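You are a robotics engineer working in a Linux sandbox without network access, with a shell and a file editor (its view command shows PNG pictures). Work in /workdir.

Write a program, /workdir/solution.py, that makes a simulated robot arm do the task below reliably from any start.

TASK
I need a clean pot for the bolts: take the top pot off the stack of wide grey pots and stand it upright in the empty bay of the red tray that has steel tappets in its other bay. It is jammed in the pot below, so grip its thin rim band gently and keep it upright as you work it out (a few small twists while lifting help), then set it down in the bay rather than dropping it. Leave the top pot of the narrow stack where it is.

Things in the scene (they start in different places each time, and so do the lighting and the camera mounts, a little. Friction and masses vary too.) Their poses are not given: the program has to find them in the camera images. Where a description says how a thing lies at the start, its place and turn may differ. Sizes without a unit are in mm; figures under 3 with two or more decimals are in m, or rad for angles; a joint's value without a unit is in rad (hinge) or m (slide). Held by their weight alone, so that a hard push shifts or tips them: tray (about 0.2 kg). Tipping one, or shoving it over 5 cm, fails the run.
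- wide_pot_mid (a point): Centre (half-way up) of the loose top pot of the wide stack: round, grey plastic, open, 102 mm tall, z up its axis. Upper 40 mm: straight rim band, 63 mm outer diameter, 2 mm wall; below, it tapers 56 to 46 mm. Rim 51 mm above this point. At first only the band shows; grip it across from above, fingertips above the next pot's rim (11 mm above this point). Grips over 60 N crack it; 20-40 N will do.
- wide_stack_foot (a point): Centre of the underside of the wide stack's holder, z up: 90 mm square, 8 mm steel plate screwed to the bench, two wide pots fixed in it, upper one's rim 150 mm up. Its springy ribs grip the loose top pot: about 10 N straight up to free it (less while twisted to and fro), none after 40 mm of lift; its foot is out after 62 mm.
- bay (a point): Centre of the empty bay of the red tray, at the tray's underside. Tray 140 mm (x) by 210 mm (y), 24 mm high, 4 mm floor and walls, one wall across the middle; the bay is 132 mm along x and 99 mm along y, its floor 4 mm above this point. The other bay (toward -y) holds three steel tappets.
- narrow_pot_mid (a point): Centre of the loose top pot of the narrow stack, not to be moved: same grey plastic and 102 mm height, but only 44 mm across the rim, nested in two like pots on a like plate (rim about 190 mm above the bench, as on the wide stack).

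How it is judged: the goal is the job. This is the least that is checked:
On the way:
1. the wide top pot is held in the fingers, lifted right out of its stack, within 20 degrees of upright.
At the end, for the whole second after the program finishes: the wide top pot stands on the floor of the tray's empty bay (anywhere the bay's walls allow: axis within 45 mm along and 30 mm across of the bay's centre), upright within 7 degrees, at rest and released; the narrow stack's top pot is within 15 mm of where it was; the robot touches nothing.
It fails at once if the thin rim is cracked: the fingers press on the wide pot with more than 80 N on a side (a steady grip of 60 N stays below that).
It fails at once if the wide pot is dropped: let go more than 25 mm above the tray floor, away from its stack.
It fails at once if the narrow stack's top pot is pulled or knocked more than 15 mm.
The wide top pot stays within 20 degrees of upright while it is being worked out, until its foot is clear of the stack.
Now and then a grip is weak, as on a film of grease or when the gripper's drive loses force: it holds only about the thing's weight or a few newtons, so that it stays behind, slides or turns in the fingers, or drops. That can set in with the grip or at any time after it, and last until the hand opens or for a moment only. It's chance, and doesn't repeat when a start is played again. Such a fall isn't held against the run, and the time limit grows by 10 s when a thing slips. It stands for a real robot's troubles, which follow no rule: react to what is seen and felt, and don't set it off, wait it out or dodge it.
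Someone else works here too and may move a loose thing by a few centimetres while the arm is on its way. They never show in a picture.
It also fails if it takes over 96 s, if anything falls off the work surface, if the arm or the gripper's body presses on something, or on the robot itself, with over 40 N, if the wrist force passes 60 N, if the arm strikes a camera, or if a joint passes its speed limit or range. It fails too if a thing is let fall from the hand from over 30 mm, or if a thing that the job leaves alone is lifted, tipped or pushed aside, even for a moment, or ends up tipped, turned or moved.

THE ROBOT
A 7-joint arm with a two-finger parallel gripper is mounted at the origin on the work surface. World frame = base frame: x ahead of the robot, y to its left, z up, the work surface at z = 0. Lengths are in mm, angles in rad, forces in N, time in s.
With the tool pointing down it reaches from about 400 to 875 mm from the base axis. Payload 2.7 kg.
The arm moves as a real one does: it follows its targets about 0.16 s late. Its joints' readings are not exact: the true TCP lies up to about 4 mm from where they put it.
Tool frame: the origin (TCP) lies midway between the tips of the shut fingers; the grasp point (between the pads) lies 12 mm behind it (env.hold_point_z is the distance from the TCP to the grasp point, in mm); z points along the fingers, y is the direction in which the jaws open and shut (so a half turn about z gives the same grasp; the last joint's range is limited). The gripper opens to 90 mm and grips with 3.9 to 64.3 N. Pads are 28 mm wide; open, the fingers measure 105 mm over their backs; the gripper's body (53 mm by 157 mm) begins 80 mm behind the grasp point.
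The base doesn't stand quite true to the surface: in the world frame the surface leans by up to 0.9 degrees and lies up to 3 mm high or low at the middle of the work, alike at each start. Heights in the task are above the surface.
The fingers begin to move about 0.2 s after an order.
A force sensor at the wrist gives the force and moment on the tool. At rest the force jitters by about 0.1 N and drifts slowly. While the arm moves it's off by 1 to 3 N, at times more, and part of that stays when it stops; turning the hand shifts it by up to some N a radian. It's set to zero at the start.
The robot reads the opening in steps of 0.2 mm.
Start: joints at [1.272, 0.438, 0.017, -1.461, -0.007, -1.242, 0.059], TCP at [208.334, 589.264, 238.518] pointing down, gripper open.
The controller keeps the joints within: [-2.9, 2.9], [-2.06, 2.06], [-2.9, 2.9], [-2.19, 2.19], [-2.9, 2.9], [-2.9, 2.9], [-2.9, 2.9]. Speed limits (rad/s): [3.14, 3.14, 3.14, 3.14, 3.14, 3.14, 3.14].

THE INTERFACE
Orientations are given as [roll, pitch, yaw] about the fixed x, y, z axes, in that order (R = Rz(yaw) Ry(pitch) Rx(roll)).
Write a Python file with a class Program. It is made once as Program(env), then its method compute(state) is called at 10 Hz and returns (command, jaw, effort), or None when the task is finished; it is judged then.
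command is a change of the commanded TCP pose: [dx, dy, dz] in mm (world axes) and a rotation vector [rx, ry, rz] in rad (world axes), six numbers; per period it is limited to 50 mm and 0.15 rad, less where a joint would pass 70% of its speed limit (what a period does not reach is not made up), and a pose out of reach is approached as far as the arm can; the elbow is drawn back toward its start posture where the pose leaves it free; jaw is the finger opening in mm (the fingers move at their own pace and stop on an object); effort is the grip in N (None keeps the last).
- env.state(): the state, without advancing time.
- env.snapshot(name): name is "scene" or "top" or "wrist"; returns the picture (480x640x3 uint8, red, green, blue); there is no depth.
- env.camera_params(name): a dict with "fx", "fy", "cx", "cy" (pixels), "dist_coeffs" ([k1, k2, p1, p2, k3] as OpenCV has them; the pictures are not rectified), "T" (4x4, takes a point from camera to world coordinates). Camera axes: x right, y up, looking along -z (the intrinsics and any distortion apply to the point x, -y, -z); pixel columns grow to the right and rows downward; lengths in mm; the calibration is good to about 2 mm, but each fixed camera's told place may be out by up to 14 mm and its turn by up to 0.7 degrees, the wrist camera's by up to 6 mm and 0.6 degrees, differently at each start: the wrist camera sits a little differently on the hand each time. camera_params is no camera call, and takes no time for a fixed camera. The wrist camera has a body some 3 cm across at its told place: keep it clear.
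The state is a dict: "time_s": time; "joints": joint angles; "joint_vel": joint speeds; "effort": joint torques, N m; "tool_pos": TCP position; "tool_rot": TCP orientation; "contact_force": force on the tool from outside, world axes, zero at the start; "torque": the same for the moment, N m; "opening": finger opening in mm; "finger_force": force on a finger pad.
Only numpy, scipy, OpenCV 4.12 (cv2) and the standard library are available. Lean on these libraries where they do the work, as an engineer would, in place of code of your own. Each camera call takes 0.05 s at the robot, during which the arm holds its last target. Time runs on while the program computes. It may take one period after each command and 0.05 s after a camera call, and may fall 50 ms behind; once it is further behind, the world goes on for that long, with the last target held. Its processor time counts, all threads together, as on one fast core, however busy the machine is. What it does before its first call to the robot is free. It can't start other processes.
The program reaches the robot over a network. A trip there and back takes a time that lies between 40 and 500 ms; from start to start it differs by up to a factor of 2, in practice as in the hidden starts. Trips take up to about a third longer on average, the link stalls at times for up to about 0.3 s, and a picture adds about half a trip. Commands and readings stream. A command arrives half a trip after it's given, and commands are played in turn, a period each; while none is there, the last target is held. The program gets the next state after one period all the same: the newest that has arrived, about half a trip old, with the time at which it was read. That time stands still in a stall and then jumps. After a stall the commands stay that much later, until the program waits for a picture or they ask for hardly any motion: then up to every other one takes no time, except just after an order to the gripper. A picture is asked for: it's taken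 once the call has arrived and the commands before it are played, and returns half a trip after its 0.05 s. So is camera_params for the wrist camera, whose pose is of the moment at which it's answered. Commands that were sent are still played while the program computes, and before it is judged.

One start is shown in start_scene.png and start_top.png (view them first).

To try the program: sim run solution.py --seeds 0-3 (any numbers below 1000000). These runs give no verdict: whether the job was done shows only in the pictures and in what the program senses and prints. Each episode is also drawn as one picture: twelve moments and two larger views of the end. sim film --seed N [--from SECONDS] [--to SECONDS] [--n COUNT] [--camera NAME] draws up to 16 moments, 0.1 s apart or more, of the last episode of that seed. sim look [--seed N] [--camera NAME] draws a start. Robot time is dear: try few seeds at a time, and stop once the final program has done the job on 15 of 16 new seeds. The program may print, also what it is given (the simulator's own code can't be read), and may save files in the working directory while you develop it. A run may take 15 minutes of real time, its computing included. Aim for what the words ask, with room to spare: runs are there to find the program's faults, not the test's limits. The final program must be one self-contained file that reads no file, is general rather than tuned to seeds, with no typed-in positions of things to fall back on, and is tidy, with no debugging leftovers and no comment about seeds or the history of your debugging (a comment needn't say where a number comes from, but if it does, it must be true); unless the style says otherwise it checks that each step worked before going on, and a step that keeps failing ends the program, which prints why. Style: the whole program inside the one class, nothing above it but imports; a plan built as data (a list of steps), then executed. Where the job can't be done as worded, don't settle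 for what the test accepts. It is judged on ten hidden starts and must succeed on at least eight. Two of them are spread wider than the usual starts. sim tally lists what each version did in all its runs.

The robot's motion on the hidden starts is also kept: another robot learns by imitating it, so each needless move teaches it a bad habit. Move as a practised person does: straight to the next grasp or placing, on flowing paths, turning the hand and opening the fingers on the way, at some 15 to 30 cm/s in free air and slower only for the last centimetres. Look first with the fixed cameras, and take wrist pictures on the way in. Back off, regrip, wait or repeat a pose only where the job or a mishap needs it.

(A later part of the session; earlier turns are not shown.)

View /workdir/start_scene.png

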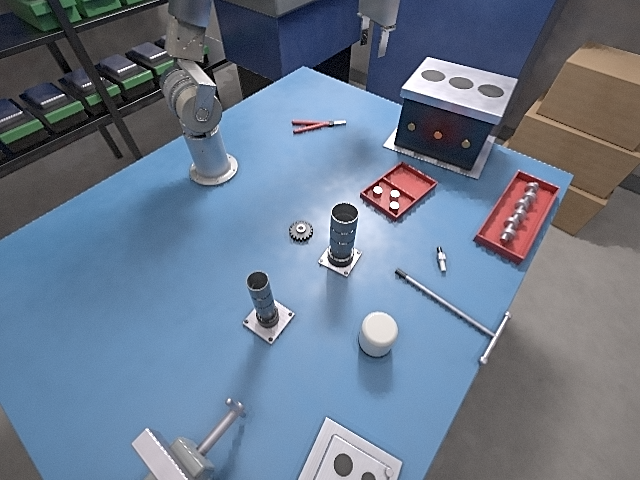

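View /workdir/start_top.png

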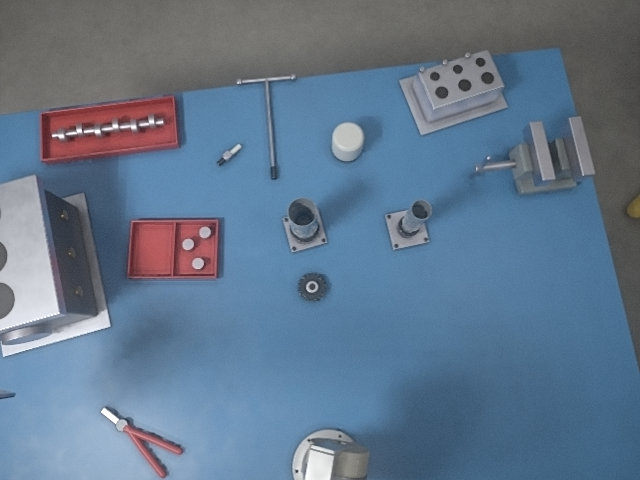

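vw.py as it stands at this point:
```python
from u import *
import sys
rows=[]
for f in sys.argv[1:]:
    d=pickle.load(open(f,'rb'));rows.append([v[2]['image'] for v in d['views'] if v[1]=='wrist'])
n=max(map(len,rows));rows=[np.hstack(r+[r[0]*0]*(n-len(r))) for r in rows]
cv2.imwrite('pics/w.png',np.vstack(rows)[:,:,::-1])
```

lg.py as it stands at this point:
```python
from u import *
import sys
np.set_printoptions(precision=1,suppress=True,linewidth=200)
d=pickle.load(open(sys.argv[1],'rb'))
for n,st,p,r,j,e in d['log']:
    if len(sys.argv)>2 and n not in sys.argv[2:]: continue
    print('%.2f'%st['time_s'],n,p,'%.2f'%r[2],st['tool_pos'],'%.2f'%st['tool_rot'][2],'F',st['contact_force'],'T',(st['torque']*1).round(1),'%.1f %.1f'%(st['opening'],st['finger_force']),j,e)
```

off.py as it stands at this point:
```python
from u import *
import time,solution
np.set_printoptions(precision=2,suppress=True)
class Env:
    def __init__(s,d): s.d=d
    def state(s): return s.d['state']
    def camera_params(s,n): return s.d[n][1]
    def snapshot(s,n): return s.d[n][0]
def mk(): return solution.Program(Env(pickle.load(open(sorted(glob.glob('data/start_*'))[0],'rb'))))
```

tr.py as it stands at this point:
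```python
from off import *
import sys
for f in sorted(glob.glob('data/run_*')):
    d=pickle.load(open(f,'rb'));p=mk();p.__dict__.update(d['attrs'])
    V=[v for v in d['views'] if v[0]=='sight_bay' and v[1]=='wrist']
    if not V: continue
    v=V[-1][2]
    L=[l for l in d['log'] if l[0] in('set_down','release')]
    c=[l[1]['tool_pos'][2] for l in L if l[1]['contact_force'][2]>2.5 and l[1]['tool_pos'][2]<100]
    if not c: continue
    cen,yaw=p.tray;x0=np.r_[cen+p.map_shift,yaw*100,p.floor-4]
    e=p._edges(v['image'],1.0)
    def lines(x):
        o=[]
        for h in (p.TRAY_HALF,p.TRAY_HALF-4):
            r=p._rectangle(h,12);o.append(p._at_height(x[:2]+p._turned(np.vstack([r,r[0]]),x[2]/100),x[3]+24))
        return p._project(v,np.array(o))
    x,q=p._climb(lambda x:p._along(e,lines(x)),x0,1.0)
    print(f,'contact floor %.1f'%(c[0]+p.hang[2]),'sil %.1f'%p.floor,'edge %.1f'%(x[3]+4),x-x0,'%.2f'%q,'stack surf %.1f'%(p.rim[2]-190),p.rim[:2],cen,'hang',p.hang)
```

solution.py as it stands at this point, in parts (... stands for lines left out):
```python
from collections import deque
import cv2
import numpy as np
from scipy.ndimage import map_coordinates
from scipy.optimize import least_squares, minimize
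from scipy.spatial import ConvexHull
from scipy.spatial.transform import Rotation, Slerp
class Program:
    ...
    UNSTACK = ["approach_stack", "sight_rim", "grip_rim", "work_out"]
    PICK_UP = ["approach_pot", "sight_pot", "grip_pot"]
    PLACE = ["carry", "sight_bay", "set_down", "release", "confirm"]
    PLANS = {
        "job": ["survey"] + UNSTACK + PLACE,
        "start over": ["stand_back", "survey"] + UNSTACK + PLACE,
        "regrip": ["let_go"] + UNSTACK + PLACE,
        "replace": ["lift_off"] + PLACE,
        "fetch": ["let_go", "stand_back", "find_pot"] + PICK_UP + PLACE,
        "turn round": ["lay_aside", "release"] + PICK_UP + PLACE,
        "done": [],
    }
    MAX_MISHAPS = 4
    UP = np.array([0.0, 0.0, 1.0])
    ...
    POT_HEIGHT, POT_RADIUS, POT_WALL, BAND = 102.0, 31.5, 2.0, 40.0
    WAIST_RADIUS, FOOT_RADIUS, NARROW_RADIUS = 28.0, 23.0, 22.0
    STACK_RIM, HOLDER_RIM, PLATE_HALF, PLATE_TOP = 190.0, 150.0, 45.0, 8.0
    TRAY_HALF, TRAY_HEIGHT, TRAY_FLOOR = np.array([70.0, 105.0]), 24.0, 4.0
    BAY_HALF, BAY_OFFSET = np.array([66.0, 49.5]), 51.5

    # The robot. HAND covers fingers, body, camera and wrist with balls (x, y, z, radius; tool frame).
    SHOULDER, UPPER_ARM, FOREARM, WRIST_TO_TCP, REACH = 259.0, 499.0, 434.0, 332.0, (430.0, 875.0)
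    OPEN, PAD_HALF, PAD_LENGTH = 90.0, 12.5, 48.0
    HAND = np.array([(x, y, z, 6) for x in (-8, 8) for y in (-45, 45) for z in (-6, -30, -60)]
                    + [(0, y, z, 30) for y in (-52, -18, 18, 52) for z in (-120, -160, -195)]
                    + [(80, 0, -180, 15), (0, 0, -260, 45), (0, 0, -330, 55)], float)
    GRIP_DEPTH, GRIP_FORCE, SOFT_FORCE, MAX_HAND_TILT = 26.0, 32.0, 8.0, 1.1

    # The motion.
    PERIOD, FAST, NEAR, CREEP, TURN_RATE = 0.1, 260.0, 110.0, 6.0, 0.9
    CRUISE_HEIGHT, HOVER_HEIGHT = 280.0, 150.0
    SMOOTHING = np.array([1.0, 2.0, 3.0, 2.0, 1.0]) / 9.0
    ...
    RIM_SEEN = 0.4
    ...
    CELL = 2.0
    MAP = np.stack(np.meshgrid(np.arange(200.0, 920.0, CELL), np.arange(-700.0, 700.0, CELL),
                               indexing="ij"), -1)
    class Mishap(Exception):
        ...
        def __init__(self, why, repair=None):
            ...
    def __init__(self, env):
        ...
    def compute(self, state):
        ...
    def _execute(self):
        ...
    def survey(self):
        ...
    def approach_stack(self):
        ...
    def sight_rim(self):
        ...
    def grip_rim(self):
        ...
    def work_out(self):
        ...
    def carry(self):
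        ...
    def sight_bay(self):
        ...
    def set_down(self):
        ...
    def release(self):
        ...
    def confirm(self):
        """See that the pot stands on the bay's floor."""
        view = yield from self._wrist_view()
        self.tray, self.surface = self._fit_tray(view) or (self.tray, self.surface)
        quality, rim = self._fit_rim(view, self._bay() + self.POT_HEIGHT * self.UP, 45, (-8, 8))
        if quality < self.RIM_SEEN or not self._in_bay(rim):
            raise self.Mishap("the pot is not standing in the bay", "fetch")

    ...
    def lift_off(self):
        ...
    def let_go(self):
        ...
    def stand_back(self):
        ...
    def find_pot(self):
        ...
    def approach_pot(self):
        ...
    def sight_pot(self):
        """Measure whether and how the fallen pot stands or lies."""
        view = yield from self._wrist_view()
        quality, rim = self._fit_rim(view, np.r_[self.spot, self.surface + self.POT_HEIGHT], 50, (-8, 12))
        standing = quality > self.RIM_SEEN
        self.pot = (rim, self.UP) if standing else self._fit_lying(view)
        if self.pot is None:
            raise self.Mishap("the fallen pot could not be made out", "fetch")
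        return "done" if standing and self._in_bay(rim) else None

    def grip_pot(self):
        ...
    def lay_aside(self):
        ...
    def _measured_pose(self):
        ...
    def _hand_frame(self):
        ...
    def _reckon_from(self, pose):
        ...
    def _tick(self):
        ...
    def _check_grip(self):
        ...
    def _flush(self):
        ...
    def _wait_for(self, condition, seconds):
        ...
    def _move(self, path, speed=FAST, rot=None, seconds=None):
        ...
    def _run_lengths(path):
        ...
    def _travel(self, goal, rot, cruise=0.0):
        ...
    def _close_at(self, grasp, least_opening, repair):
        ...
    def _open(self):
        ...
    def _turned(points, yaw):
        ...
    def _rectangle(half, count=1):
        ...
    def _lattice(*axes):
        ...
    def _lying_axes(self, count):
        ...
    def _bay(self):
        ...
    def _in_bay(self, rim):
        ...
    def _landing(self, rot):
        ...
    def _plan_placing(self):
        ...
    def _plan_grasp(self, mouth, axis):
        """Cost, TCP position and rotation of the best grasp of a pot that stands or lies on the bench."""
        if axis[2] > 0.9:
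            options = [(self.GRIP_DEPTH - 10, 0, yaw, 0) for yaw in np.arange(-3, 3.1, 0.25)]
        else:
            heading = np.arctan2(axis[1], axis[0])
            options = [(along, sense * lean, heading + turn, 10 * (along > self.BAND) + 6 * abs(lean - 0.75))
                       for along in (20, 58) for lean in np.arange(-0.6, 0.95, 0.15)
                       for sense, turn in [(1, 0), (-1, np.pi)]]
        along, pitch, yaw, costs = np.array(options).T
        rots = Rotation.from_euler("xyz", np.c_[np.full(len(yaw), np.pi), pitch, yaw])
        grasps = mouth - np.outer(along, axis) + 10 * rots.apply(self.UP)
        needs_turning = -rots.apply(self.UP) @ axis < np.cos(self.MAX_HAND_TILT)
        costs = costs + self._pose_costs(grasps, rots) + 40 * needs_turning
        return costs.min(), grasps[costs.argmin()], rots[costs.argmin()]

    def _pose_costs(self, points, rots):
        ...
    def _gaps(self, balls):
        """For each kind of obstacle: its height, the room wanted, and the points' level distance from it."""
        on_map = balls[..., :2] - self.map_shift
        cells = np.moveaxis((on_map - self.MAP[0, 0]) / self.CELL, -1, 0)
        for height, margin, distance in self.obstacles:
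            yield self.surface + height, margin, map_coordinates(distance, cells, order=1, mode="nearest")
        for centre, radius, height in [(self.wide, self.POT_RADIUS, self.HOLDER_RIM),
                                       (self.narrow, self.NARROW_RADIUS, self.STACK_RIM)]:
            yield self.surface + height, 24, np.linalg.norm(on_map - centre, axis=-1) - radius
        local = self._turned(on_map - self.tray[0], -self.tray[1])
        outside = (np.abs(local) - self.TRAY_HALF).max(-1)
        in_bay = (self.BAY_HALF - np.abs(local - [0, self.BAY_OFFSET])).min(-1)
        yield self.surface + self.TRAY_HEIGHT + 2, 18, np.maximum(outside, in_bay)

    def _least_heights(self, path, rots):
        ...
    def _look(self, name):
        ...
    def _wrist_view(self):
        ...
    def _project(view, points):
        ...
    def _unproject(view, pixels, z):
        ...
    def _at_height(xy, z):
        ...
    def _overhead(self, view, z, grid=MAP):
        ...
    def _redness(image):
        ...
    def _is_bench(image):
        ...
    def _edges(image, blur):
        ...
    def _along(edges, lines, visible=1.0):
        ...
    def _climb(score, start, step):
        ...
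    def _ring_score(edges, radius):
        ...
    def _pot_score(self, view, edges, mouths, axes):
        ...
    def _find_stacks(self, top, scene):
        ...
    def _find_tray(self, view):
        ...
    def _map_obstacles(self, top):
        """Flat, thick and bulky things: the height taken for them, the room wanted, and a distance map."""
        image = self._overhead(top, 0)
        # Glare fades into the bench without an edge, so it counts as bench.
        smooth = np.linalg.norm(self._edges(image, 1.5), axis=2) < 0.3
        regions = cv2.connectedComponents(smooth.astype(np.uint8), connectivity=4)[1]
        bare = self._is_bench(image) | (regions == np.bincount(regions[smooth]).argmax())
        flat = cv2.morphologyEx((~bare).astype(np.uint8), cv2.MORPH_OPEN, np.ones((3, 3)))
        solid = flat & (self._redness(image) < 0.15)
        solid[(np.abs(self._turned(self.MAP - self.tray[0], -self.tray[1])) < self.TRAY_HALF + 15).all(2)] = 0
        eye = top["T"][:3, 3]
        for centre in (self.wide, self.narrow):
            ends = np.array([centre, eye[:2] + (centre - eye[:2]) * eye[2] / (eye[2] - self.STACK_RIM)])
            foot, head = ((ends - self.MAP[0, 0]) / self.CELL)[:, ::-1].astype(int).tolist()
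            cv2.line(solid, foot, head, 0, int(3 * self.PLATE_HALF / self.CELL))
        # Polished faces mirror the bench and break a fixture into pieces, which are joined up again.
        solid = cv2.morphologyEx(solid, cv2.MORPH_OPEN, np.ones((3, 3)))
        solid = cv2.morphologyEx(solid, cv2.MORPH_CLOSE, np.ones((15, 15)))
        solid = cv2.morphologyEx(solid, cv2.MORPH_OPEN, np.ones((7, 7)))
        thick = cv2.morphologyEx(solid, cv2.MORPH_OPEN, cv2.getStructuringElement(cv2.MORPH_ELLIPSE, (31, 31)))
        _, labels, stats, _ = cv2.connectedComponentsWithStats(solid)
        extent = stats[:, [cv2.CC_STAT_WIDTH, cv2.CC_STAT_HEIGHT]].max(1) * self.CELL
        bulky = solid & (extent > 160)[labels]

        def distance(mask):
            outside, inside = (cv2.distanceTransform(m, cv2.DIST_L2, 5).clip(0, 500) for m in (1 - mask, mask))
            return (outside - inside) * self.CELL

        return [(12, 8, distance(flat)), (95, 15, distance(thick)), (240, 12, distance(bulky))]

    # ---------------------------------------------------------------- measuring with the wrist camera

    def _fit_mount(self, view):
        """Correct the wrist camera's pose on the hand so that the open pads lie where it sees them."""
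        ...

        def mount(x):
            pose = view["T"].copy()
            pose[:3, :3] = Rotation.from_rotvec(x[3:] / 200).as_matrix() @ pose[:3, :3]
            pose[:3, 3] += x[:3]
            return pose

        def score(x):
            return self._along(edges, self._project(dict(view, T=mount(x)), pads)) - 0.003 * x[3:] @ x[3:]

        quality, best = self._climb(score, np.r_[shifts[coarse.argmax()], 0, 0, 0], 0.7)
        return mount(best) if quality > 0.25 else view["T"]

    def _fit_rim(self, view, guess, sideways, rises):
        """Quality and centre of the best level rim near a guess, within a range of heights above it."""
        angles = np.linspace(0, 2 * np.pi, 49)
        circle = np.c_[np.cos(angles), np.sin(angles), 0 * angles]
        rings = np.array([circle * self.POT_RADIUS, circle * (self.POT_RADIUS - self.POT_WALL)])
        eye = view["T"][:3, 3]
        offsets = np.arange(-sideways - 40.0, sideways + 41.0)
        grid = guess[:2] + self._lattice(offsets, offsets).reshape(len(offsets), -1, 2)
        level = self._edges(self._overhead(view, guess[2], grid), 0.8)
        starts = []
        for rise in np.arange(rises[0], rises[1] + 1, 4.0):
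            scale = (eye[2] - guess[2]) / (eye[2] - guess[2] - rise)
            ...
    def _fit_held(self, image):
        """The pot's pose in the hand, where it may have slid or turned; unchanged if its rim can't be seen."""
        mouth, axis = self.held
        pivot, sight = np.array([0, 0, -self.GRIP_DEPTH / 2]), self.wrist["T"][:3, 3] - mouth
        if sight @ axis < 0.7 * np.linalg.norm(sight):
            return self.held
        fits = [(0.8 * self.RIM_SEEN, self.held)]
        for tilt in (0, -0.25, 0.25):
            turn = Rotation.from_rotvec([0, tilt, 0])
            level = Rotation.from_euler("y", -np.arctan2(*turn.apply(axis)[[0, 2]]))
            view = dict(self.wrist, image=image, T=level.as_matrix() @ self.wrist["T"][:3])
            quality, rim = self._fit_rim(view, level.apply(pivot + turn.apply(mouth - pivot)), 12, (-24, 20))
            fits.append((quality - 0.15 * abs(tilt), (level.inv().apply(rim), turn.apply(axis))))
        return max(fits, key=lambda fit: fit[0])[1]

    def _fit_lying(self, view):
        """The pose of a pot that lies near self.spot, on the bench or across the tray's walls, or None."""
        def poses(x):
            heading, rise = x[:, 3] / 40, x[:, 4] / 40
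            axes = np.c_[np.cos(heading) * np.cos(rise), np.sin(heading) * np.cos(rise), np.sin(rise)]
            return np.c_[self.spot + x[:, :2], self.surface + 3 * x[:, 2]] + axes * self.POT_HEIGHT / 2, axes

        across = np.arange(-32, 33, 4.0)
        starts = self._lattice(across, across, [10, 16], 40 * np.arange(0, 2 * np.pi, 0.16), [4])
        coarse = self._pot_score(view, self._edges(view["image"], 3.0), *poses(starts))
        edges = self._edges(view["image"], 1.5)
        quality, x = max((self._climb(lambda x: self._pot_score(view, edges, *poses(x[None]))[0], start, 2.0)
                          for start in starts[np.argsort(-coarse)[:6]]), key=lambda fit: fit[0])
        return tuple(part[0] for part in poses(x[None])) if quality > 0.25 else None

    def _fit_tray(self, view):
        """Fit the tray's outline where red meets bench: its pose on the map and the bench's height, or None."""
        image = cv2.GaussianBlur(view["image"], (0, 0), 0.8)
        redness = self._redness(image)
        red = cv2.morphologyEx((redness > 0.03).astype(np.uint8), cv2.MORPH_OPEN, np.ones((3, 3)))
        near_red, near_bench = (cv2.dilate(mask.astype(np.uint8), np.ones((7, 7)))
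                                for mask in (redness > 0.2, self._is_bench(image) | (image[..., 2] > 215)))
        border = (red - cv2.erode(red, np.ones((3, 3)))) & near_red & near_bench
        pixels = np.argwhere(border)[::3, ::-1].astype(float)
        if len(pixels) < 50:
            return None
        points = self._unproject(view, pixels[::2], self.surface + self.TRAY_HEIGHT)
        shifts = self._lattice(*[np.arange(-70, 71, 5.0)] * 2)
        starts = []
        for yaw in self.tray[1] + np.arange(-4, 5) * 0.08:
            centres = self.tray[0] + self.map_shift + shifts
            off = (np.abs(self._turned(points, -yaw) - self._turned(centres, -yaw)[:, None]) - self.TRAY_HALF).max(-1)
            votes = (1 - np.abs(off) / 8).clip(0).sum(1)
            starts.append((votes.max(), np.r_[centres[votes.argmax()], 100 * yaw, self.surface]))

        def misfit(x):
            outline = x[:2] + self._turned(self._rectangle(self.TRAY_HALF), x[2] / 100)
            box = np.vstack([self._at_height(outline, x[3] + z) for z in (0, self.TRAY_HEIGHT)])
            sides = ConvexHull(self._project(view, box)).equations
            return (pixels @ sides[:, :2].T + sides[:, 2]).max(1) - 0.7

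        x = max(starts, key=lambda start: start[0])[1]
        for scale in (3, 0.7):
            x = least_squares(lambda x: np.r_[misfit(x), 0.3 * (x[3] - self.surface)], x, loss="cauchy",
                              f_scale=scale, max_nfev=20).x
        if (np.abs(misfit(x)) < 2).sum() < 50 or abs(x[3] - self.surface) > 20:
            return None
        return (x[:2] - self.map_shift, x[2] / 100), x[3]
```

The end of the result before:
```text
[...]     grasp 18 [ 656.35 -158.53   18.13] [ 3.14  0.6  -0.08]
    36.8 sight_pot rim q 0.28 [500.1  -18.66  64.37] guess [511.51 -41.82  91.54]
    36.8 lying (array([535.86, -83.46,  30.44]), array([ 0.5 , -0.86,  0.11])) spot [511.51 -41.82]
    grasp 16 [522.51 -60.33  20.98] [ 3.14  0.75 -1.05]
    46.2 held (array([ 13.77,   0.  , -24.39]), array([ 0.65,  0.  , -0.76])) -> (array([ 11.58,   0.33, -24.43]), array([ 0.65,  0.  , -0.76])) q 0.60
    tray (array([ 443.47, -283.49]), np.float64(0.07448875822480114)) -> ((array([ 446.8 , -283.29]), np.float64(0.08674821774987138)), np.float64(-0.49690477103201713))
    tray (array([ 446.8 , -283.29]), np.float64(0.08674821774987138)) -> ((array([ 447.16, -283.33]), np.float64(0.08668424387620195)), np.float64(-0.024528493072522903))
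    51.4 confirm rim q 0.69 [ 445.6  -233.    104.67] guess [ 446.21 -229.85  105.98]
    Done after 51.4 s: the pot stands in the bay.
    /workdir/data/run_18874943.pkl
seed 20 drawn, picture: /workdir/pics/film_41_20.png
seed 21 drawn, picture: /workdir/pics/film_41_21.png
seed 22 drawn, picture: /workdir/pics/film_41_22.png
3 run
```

```bash
cd /workdir; python3 vw.py data/run_18862105.pkl data/run_18865189.pkl; python3 lg.py data/run_18862105.pkl grip_pot | awk 'NR%2'| cut -c1-150; sim film --seed 19 --from 22.5 --to 27.2 --n 6 --camera wrist
```

View /workdir/pics/film_38_19.png

View /workdir/pics/w.png

```text
23.58 grip_pot [392.2 -54.4 148.9] 1.23 [391.   -8.5 241.5] 1.23 F [-0.5 -0.3  0.7] T [-0.  0.  0.] 89.5 0.0 90.0 32.0
25.48 grip_pot [392.1 -58.5 138.7] 1.26 [392.4 -53.7 150.9] 1.23 F [-0.3  0.2  0. ] T [-0.  0. -0.] 89.5 0.0 90.0 32.0
25.68 grip_pot [391.9 -66.1 119.4] 1.32 [392.4 -53.7 150.9] 1.23 F [-0.2  0.1  0. ] T [-0.  0.  0.] 89.5 0.0 90.0 32.0
25.87 grip_pot [391.7 -74.3  99.1] 1.36 [392.4 -53.7 150.9] 1.23 F [-0.2  0.3  0.2] T [-0. -0.  0.] 89.5 0.0 90.0 32.0
26.04 grip_pot [391.5 -80.6  77.8] 1.38 [392.5 -54.7 149.2] 1.24 F [ 0.7 -0.2  0.7] T [ 0.  0. -0.] 89.5 0.0 81.0 32.0
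26.27 grip_pot [391.5 -82.4  54.6] 1.38 [390.7 -61.1 139.3] 1.26 F [-0.9  0.3  2. ] T [-0.1  0.   0. ] 89.5 0.0 81.0 32.0
26.48 grip_pot [391.5 -82.4  32. ] 1.38 [390.  -68.1 121.6] 1.31 F [-0.  -0.3  1.5] T [-0.2  0.  -0. ] 89.5 0.0 81.0 32.0
26.58 grip_pot [391.5 -82.4  20. ] 1.38 [386.7 -72.4 109.1] 1.33 F [-1.  -2.3  0.7] T [-0.3  0.1 -0. ] 89.5 0.0 81.0 32.0
26.86 grip_pot [391.5 -82.4  18.8] 1.38 [386.7 -82.7  80.8] 1.36 F [-1.  -2.1  1. ] T [-0.4  0.1 -0. ] 82.8 0.0 0.0 32.0
27.07 grip_pot [391.5 -82.4  19.3] 1.38 [391.1 -85.4  59.3] 1.37 F [ 0.2 -1.1  2.6] T [-0.4  0.  -0.1] 81.0 0.0 0.0 32.0
27.26 grip_pot [391.5 -82.4  19.6] 1.38 [391.5 -83.   38.1] 1.37 F [-0.8 -2.8  2.2] T [-0.4  0.  -0. ] 81.0 0.0 0.0 32.0
27.45 grip_pot [391.5 -82.4  19.6] 1.38 [391.5 -82.1  24.6] 1.38 F [-7.8 -6.4 36.8] T [ 1.3 -0.8  0.2] 81.0 17.8 0.0 32.0
27.68 grip_pot [391.5 -82.4  19.6] 1.38 [391.9 -82.3  24. ] 1.38 F [-10.   -3.7  42.1] T [ 2.2 -0.7  0.5] 80.4 20.4 0.0 32.0
27.88 grip_pot [391.5 -82.4  24.6] 1.38 [395.4 -81.6  23.8] 1.38 F [-3.3  0.  47.7] T [ 3.4 -2.1  0.2] 62.5 53.7 0.0 32.0
28.04 grip_pot [391.5 -82.4  41.9] 1.38 [395.3 -81.6  23.7] 1.38 F [-5.   0.3 44.3] T [ 3.2 -1.4  0.4] 62.5 55.8 0.0 32.0
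28.22 grip_pot [391.5 -82.4  64.1] 1.38 [395.2 -81.5  23.8] 1.38 F [-4.5 -0.1 43.5] T [ 3.1 -1.5  0.3] 62.5 55.3 0.0 32.0
28.45 grip_pot [391.5 -82.4  86.4] 1.38 [395.2 -81.5  23.8] 1.38 F [-4.9  0.1 44.3] T [ 3.1 -1.5  0.3] 62.5 55.3 0.0 32.0
picture: /workdir/pics/part_1_19.png
```

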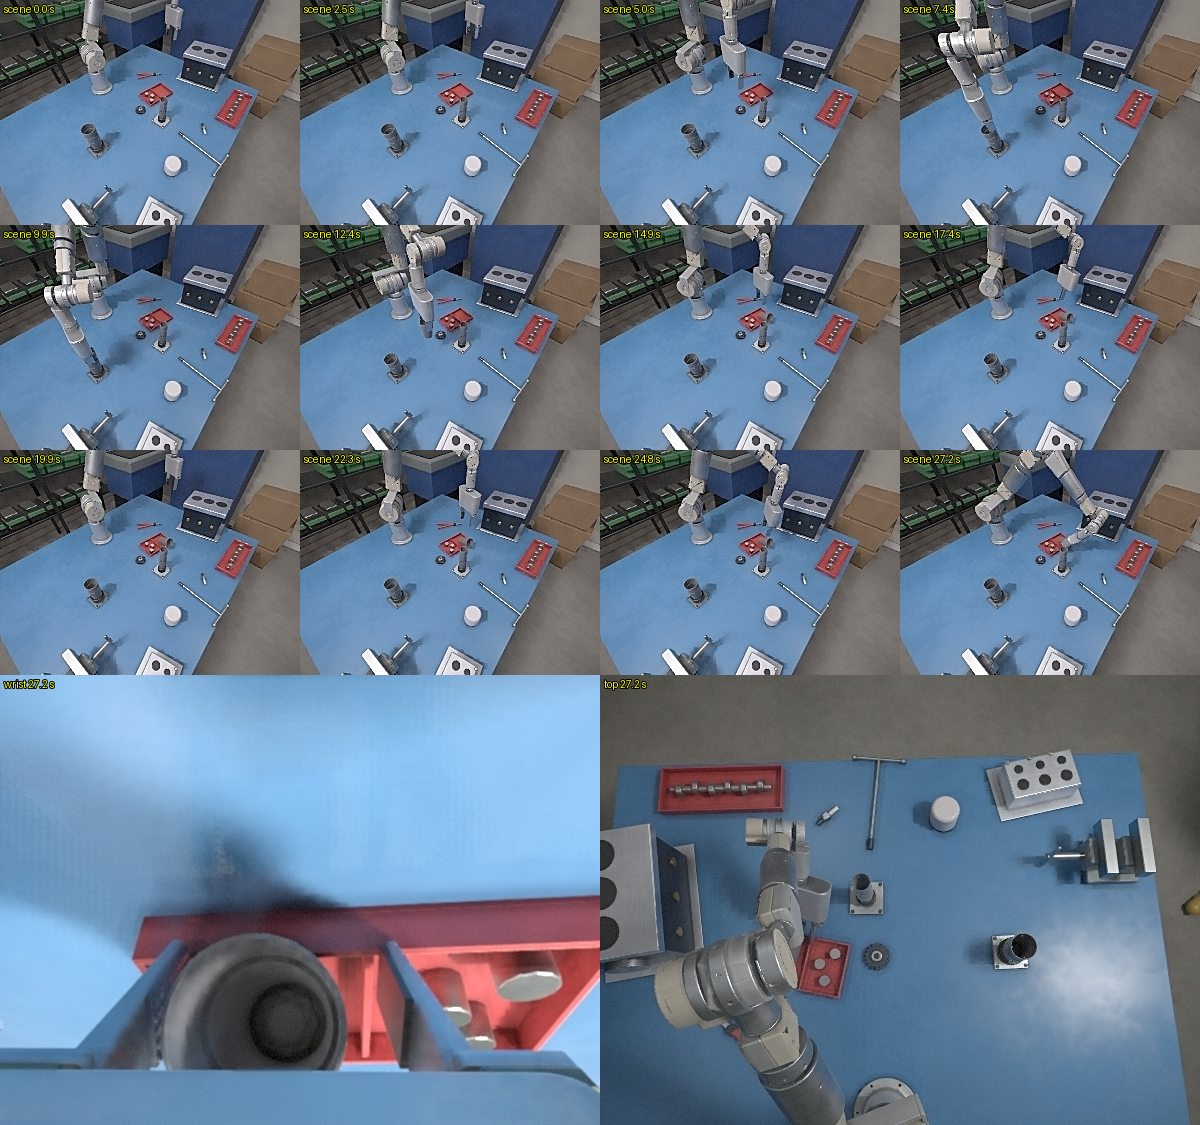

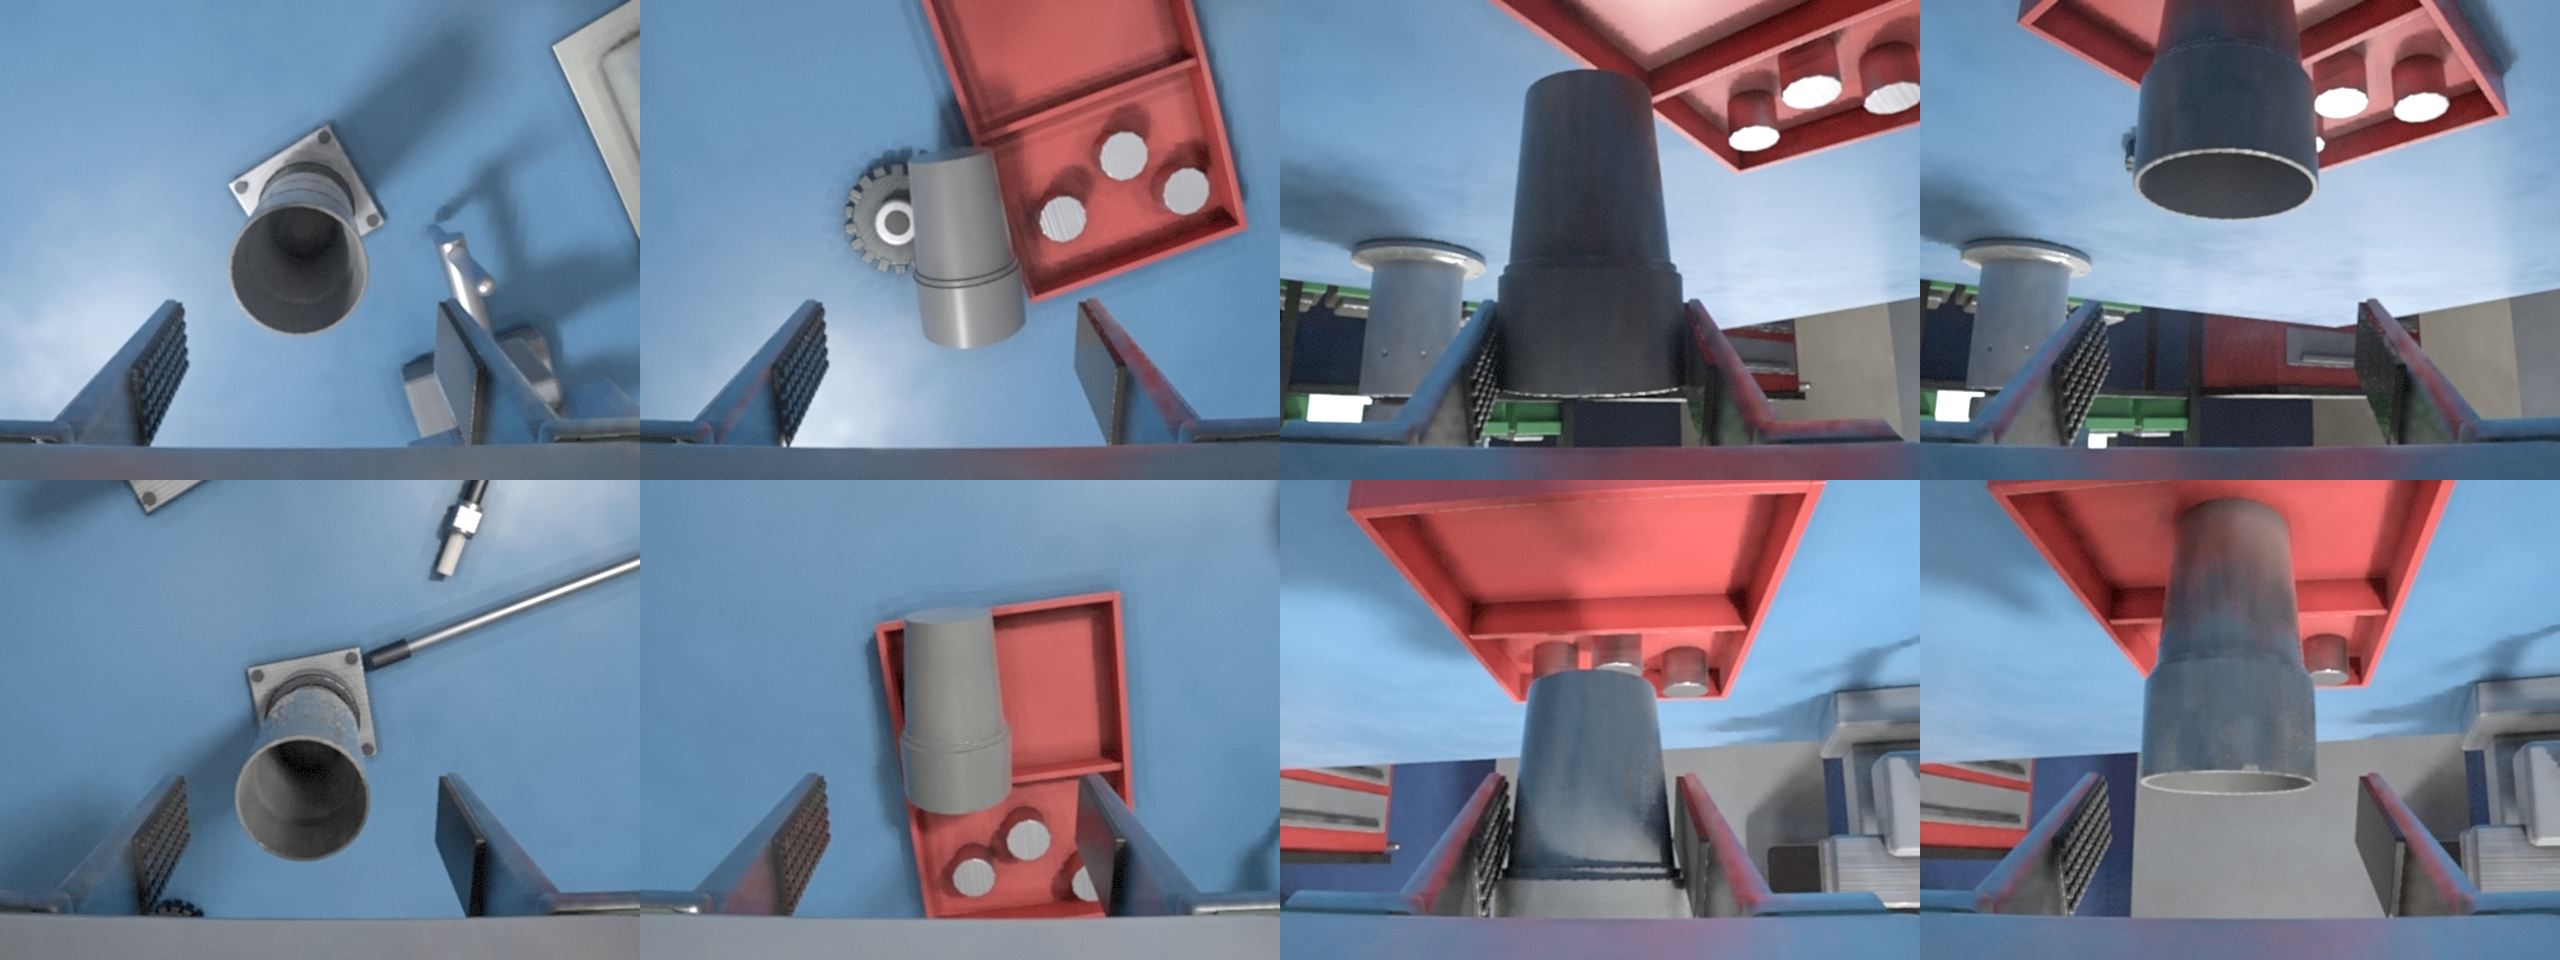

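```bash
cd /workdir; python3 - <<'E'
s=open('solution.py').read()
def rep(a,b,n=1):
    global s
    assert s.count(a)>=1,a
    s=s.replace(a,b)
rep('''    HAND = np.array([(x, y, z, 6) for x in (-8, 8) for y in (-45, 45) for z in (-6, -30, -60)]
''','''    HAND = np.array([(x, y, -3, 4) for x in (-11, 0, 11) for y in (-45, -35, 35, 45)]
                    + [(x, y, z, 7) for x in (-8, 8) for y in (-45, 45) for z in (-15, -35, -60)]
''')
rep('''options = [(self.GRIP_DEPTH - 10, 0, yaw, 0) for''','''options = [(self.GRIP_DEPTH, 0, 0, yaw, 0) for''')
rep('''            options = [(along, sense * lean, heading + turn, 10 * (along > self.BAND) + 6 * abs(lean - 0.75))
                       for along in (20, 58) for lean in np.arange(-0.6, 0.95, 0.15)
                       for sense, turn in [(1, 0), (-1, np.pi)]]
        along, pitch, yaw, costs''','''            options = [(along, past, sense * lean, heading + turn,
                        10 * (along > self.BAND) + 2 * (10 - past) + 6 * abs(lean - 0.75))
                       for along in (15, 25, 58) for past in (3, 10) for lean in np.arange(-0.6, 0.95, 0.15)
                       for sense, turn in [(1, 0), (-1, np.pi)]]
        along, past, pitch, yaw, costs''')
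rep("+ 10 * rots.apply(self.UP)\n","+ past[:, None] * rots.apply(self.UP)\n")
rep('''        """Cost, TCP position and rotation of the best grasp of a pot that stands or lies on the bench."""''',
'''        """Cost, TCP position and rotation of the best grasp of a pot that stands or lies on the bench.

        The options: how far from the mouth, how far past the axis the fingertips reach, the hand's pitch and yaw.
        """''')
rep("yield self.surface + self.TRAY_HEIGHT + 2, 18, np.maximum(outside, in_bay)","yield self.surface + self.TRAY_HEIGHT + 4, 21, np.maximum(outside, in_bay) - 4")
rep("(12, 8, distance(flat))","(22, 16, distance(flat))")
rep('''        quality, rim = self._fit_rim(view, np.r_[self.spot''','''        self.tray, self.surface = self._fit_tray(view) or (self.tray, self.surface)
        quality, rim = self._fit_rim(view, np.r_[self.spot''')
rep('''            fits.append((quality - 0.15 * abs(tilt), (level.inv().apply(rim), turn.apply(axis))))
''','''            if abs(rim[1]) < 6:  # The pads centre the pot between them.
                fits.append((quality - 0.15 * abs(tilt), (level.inv().apply(rim), turn.apply(axis))))
''')
# the tray is refitted beside a fallen pot only when enough of it is in view
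rep('''        self.tray, self.surface = self._fit_tray(view) or (self.tray, self.surface)
        quality, rim = self._fit_rim(view, np.r_[self.spot''','''        if np.linalg.norm(self.spot - self.map_shift - self.tray[0]) < 130:
            self.tray, self.surface = self._fit_tray(view) or (self.tray, self.surface)
        quality, rim = self._fit_rim(view, np.r_[self.spot''')
open('solution.py','w').write(s)
E
cat > t3.py <<'E'
from off import *
for f in sorted(glob.glob('data/run_*')):
    d=pickle.load(open(f,'rb'));p=mk();A=d['attrs'];V={}
    for v in d['views']: V.setdefault((v[0],v[1]),v)
    p._look=lambda n:V['survey',n][2];p.survey();p.wrist=A['wrist'];p.map_shift=A['map_shift']
    for v in d['views']:
        if v[0]!='sight_pot':continue
        p.__dict__.update(v[4])
        def wv():
            return v[2]; yield
        p._wrist_view=wv;t0=p.tray,p.surface;list(p.sight_pot());c,g,r=p._plan_grasp(*p.pot)
        print(f[-12:],t0,'->',p.tray,'%.1f'%p.surface,'\n    ',p.pot,'%.0f'%c,g,r.as_euler('xyz'))
E
python3 t3.py; rm data/run_*; (cat solution.py tail.py drop.py; echo DROP=5) > dev.py; sim run dev.py --seeds 19 | grep -v placing;  (cat solution.py tail.py drop.py; echo DROP=130) > dev.py; sim run dev.py --seeds 20 | grep -v placing
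```

```text
18814865.pkl ((array([679.31,  75.43]), np.float64(-0.2110934357683751)), np.float64(-6.77828235187874)) -> (array([679.31,  75.43]), np.float64(-0.2110934357683751)) -6.8 
     (array([852.53,  67.05,  25.96]), array([ 0.96, -0.24, -0.15])) 54 [836.68  70.96  18.36] [ 3.14  0.15 -0.24]
18814865.pkl ((array([679.31,  75.43]), np.float64(-0.2110934357683751)), np.float64(-6.77828235187874)) -> (array([679.31,  75.43]), np.float64(-0.2110934357683751)) -6.8 
     (array([544.34, 142.7 ,  30.89]), array([ 0.99, -0.  ,  0.14])) 10 [522.66 142.74  21.51] [ 3.14  0.75 -0.  ]
18862105.pkl ((array([490.76,  -5.46]), np.float64(0.016391974308005267)), np.float64(-9.788417953062208)) -> (array([495.83,  -8.47]), np.float64(0.012174147461791822)) -5.3 
     (array([ 386.75, -106.19,   29.92]), array([-0.19, -0.98,  0.09])) 1053 [390.48 -87.27  19.55] [ 3.14 -0.45  1.38]
18865189.pkl ((array([ 447.11, -346.35]), np.float64(-0.21293839340458784)), np.float64(-6.588449427770428)) -> (array([ 446.41, -345.4 ]), np.float64(-0.1981891218627608)) -3.9 
     (array([ 399.49, -351.73,   29.99]), array([-0.27, -0.96,  0.06])) 88 [ 403.58 -337.33   26.04] [3.14 0.   1.29]
18874943.pkl ((array([ 443.47, -283.49]), np.float64(0.07448875822480114)), np.float64(-10.457221240516361)) -> (array([ 443.47, -283.49]), np.float64(0.07448875822480114)) -10.5 
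     (array([ 681.9 , -160.64,   26.93]), array([ 1.  , -0.08,  0.03])) 15 [ 661.33 -158.94   18.26] [ 3.14  0.6  -0.08]
18874943.pkl ((array([ 443.47, -283.49]), np.float64(0.07448875822480114)), np.float64(-10.457221240516361)) -> (array([ 443.47, -283.49]), np.float64(0.07448875822480114)) -10.5 
     (array([535.86, -83.46,  30.44]), array([ 0.5 , -0.86,  0.11])) 16 [525.   -64.64  21.52] [ 3.14  0.75 -1.05]
seed 19: ran (24.98 s, 1.38 s of it while the program computed)
  peaks (forces smoothed over 0.04 s; joint_speed as a share of its limit): {'wrist_N': 17.53, 'joint_speed': 0.21}
  printed:
    mount [0.74 4.47 2.09] [ 0.18 -0.01 -0.25]
    6.7 sight_rim rim q 0.80 [ 382.48 -340.14  179.95] guess [ 396. -318.  190.]
    14.3 held (array([ -0.04,  -0.  , -25.  ]), array([-0., -0., -1.])) -> (array([-6.28,  3.19, -9.83]), array([-0., -0., -1.])) q 0.47
    tray (array([376.09, 213.93]), np.float64(-0.21293832249736996)) -> ((array([383.04, 220.8 ]), np.float64(-0.2289410637272306)), np.float64(-9.150257627228733))
    At set_down: the pot slipped out of the fingers; next plan: fetch.
    tray (array([376.16, 213.76]), np.float64(-0.207496151194656)) -> ((array([383.03, 220.77]), np.float64(-0.22495923154722092)), np.float64(-8.649348552147194))
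    22.7 sight_pot rim q 0.34 [372.55 202.55  98.35] guess [420.48 229.86  93.35]
    22.7 lying (array([464.85, 207.  ,  11.44]), array([ 0.94, -0.3 ,  0.17])) spot [420.48 229.86]
    grasp 1070 [448.55 212.3    7.02] [ 3.14  0.9  -0.31]
    Giving up at grip_pot: the fallen pot lies where the hand cannot get at it.
    /workdir/data/run_18973455.pkl
seed 19 drawn, picture: /workdir/pics/film_42_19.png
1 run
seed 20: ran (38.78 s, 1.29 s of it while the program computed)
  peaks (forces smoothed over 0.04 s; joint_speed as a share of its limit): {'wrist_N': 18.39, 'joint_speed': 0.58}
  printed:
    mount [-0.22  1.03  4.46] [ 0.03 -0.06 -0.02]
    7.8 sight_rim rim q 0.69 [ 534.24 -393.89  180.34] guess [ 538. -402.  190.]
    At sight_bay: the pot slipped out of the fingers; next plan: fetch.
    tray (array([490.81,  -5.6 ]), np.float64(0.01666507535776728)) -> ((array([495.93,  -8.41]), np.float64(0.011636877710749451)), np.float64(-5.008504280313408))
    24.6 sight_pot rim q 0.28 [388.76 -18.28 105.78] guess [392.24 -51.89  96.99]
    24.6 lying (array([ 388.74, -101.5 ,   35.99]), array([-0.16, -0.98,  0.09])) spot [392.24 -51.89]
    grasp 44 [391.41 -85.48  31.96] [ 3.14 -0.45  1.41]
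    32.2 held (array([-13.31,   0.  ,  -9.79]), array([-0.86,  0.  , -0.51])) -> (array([-13.31,   0.  ,  -9.79]), array([-0.86,  0.  , -0.51])) q 0.28
    tray (array([495.93,  -8.41]), np.float64(0.011636877710749451)) -> ((array([495.56, -10.36]), np.float64(0.000571936005379556)), np.float64(-5.5521567877003335))
    tray (array([495.56, -10.36]), np.float64(0.000571936005379556)) -> ((array([494.53, -11.22]), np.float64(0.0027474778729209837)), np.float64(-4.7856263284305))
    37.0 confirm rim q 0.84 [495.09  54.7  100.53] guess [490.63  48.39 101.21]
    Done after 37.0 s: the pot stands in the bay.
    /workdir/data/run_19017642.pkl
seed 20 drawn, picture: /workdir/pics/film_43_20.png
1 run
```

```bash
cd /workdir; cat > t4.py <<'E'
from off import *
P=solution.Program;AL=P._along;last={}
def al(e,l,v=1.0):
    last['l']=l;last['v']=v;return AL(e,l,v)
P._along=staticmethod(al)
ims=[]
for f in sorted(glob.glob('data/run_*')):
    d=pickle.load(open(f,'rb'));p=mk()
    for v in d['views']:
        if v[0]!='sight_pot':continue
        p.__dict__.update(v[4]);t=time.time();m,a=p._fit_lying(v[2]);t=time.time()-t;q=p._pot_score(v[2],p._edges(v[2]['image'],1.5),m[None],a[None]);print(m,a,q,t)
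        im=cv2.resize(v[2]['image'],None,fx=3,fy=3,interpolation=cv2.INTER_CUBIC)
        for l,w in zip(last['l'][0],last['v'][0]):
            if w>.5:
                for u in l: cv2.circle(im,(int(u[0]*3+1),int(u[1]*3+1)),2,(255,255,0),-1)
        ims.append(im[300:1200,500:1400])
cv2.imwrite('pics/z.png',np.hstack(ims)[:,:,::-1])
E
python3 t4.py
```

View /workdir/pics/z.png

```text
[465.62 209.66  20.68] [ 0.94 -0.3   0.19] [0.47] 0.5560553073883057
[ 388.32 -101.99   33.66] [-0.17 -0.98  0.09] [0.64] 0.42649245262145996
```

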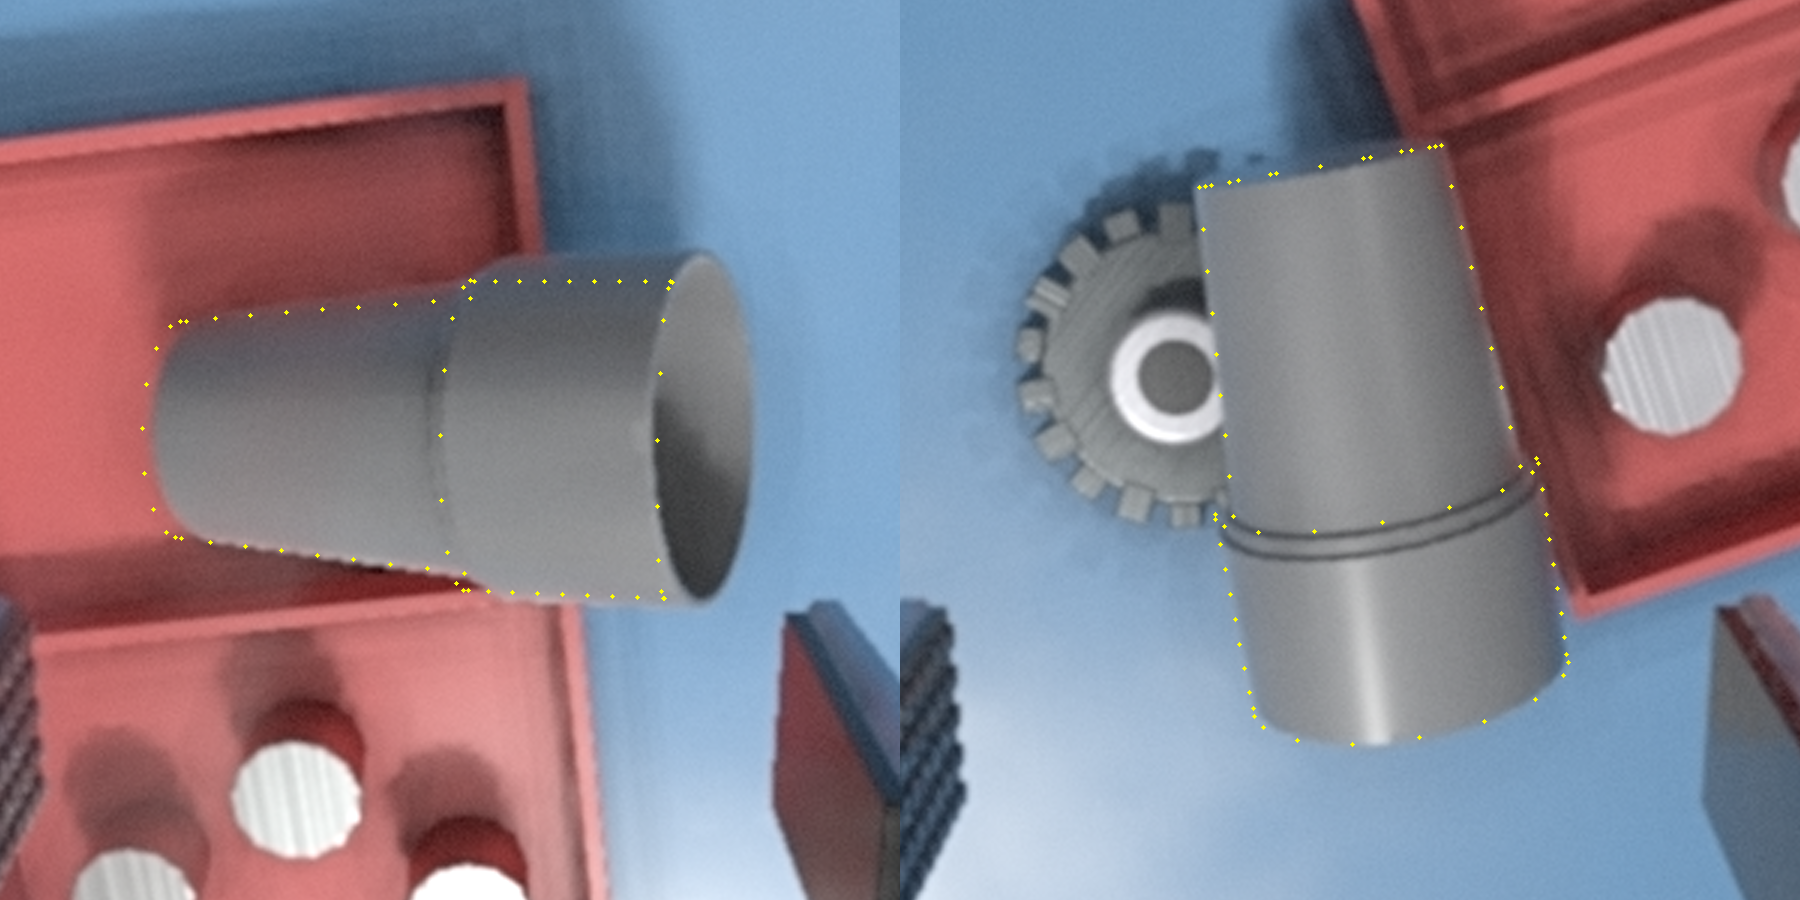

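```bash
cd /workdir; python3 - <<'E'
s=open('solution.py').read()
a=s.index('        across = np.arange(-32, 33, 4.0)');b=s.index('    def _fit_tray(')
s=s[:a]+'''        def score(x):
            return self._pot_score(view, edges, *poses(x[None]))[0]

        blurred, edges = (self._edges(view["image"], blur) for blur in (3.0, 1.5))
        across, fits = np.arange(-32, 33, 4.0), []
        for height, rise in [(29, 0.13), (50, 0.05), (42, 0.45), (40, -0.2)]:  # flat, on two walls, on one
            starts = self._lattice(across, across, [height / 3], 40 * np.arange(0, 2 * np.pi, 0.16), [40 * rise])
            coarse = self._pot_score(view, blurred, *poses(starts))
            fits += [self._climb(score, start, 2.0) for start in starts[np.argsort(-coarse)[:2]]]
        quality, x = self._climb(score, max(fits, key=lambda fit: fit[0])[1], 1.0)
        return tuple(part[0] for part in poses(x[None])) if quality > 0.3 else None

'''+s[b:]
open('solution.py','w').write(s)
E
python3 t4.py;  (cat solution.py tail.py drop.py; echo DROP=5) > dev.py; sim run dev.py --seeds 19 | grep -v placing
```

```text
[471.27 220.8   58.96] [ 0.89 -0.2   0.42] [0.62] 0.7581069469451904
[ 388.27 -101.96   33.62] [-0.17 -0.98  0.09] [0.64] 0.7088005542755127
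seed 19: ran (37.28 s, 1.92 s of it while the program computed)
  peaks (forces smoothed over 0.04 s; joint_speed as a share of its limit): {'wrist_N': 17.44, 'joint_speed': 0.56}
  printed:
    mount [0.69 4.47 2.25] [ 0.19 -0.01 -0.28]
    6.7 sight_rim rim q 0.80 [ 382.45 -340.12  179.9 ] guess [ 396. -318.  190.]
    14.3 held (array([ -0.04,  -0.  , -25.  ]), array([-0., -0., -1.])) -> (array([-7.01,  3.35, -9.12]), array([-0., -0., -1.])) q 0.48
    tray (array([376.09, 213.93]), np.float64(-0.21293832249736996)) -> ((array([382.95, 220.77]), np.float64(-0.22917127613198715)), np.float64(-9.352402471346426))
    At set_down: the pot slipped out of the fingers; next plan: fetch.
    tray (array([376.13, 213.6 ]), np.float64(-0.20749625657602283)) -> ((array([382.83, 220.87]), np.float64(-0.22499412535332752)), np.float64(-8.898951893480792))
    22.7 sight_pot rim q 0.35 [376.15 203.35 103.71] guess [422.45 229.88  93.1 ]
    22.7 lying (array([471.39, 222.33,  59.76]), array([ 0.89, -0.19,  0.41])) spot [422.45 229.88]
    grasp 12 [452.5  226.42  45.35] [ 3.14  0.6  -0.21]
    30.9 held (array([  8.38,  -0.  , -21.98]), array([ 0.52,  0.  , -0.85])) -> (array([  5.02,   0.36, -22.07]), array([ 0.52,  0.  , -0.85])) q 0.59
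    tray (array([382.83, 220.87]), np.float64(-0.22499412535332752)) -> ((array([384.48, 220.7 ]), np.float64(-0.21808976609500064)), np.float64(-6.90836152250689))
    tray (array([384.48, 220.7 ]), np.float64(-0.21808976609500064)) -> ((array([385.23, 223.85]), np.float64(-0.2160485181847471)), np.float64(-5.050106092817272))
    35.6 confirm rim q 0.74 [383.42 249.81 100.42] guess [382.71 252.03 100.95]
    Done after 35.6 s: the pot stands in the bay.
    /workdir/data/run_19097707.pkl
seed 19 drawn, picture: /workdir/pics/film_44_19.png
1 run
```

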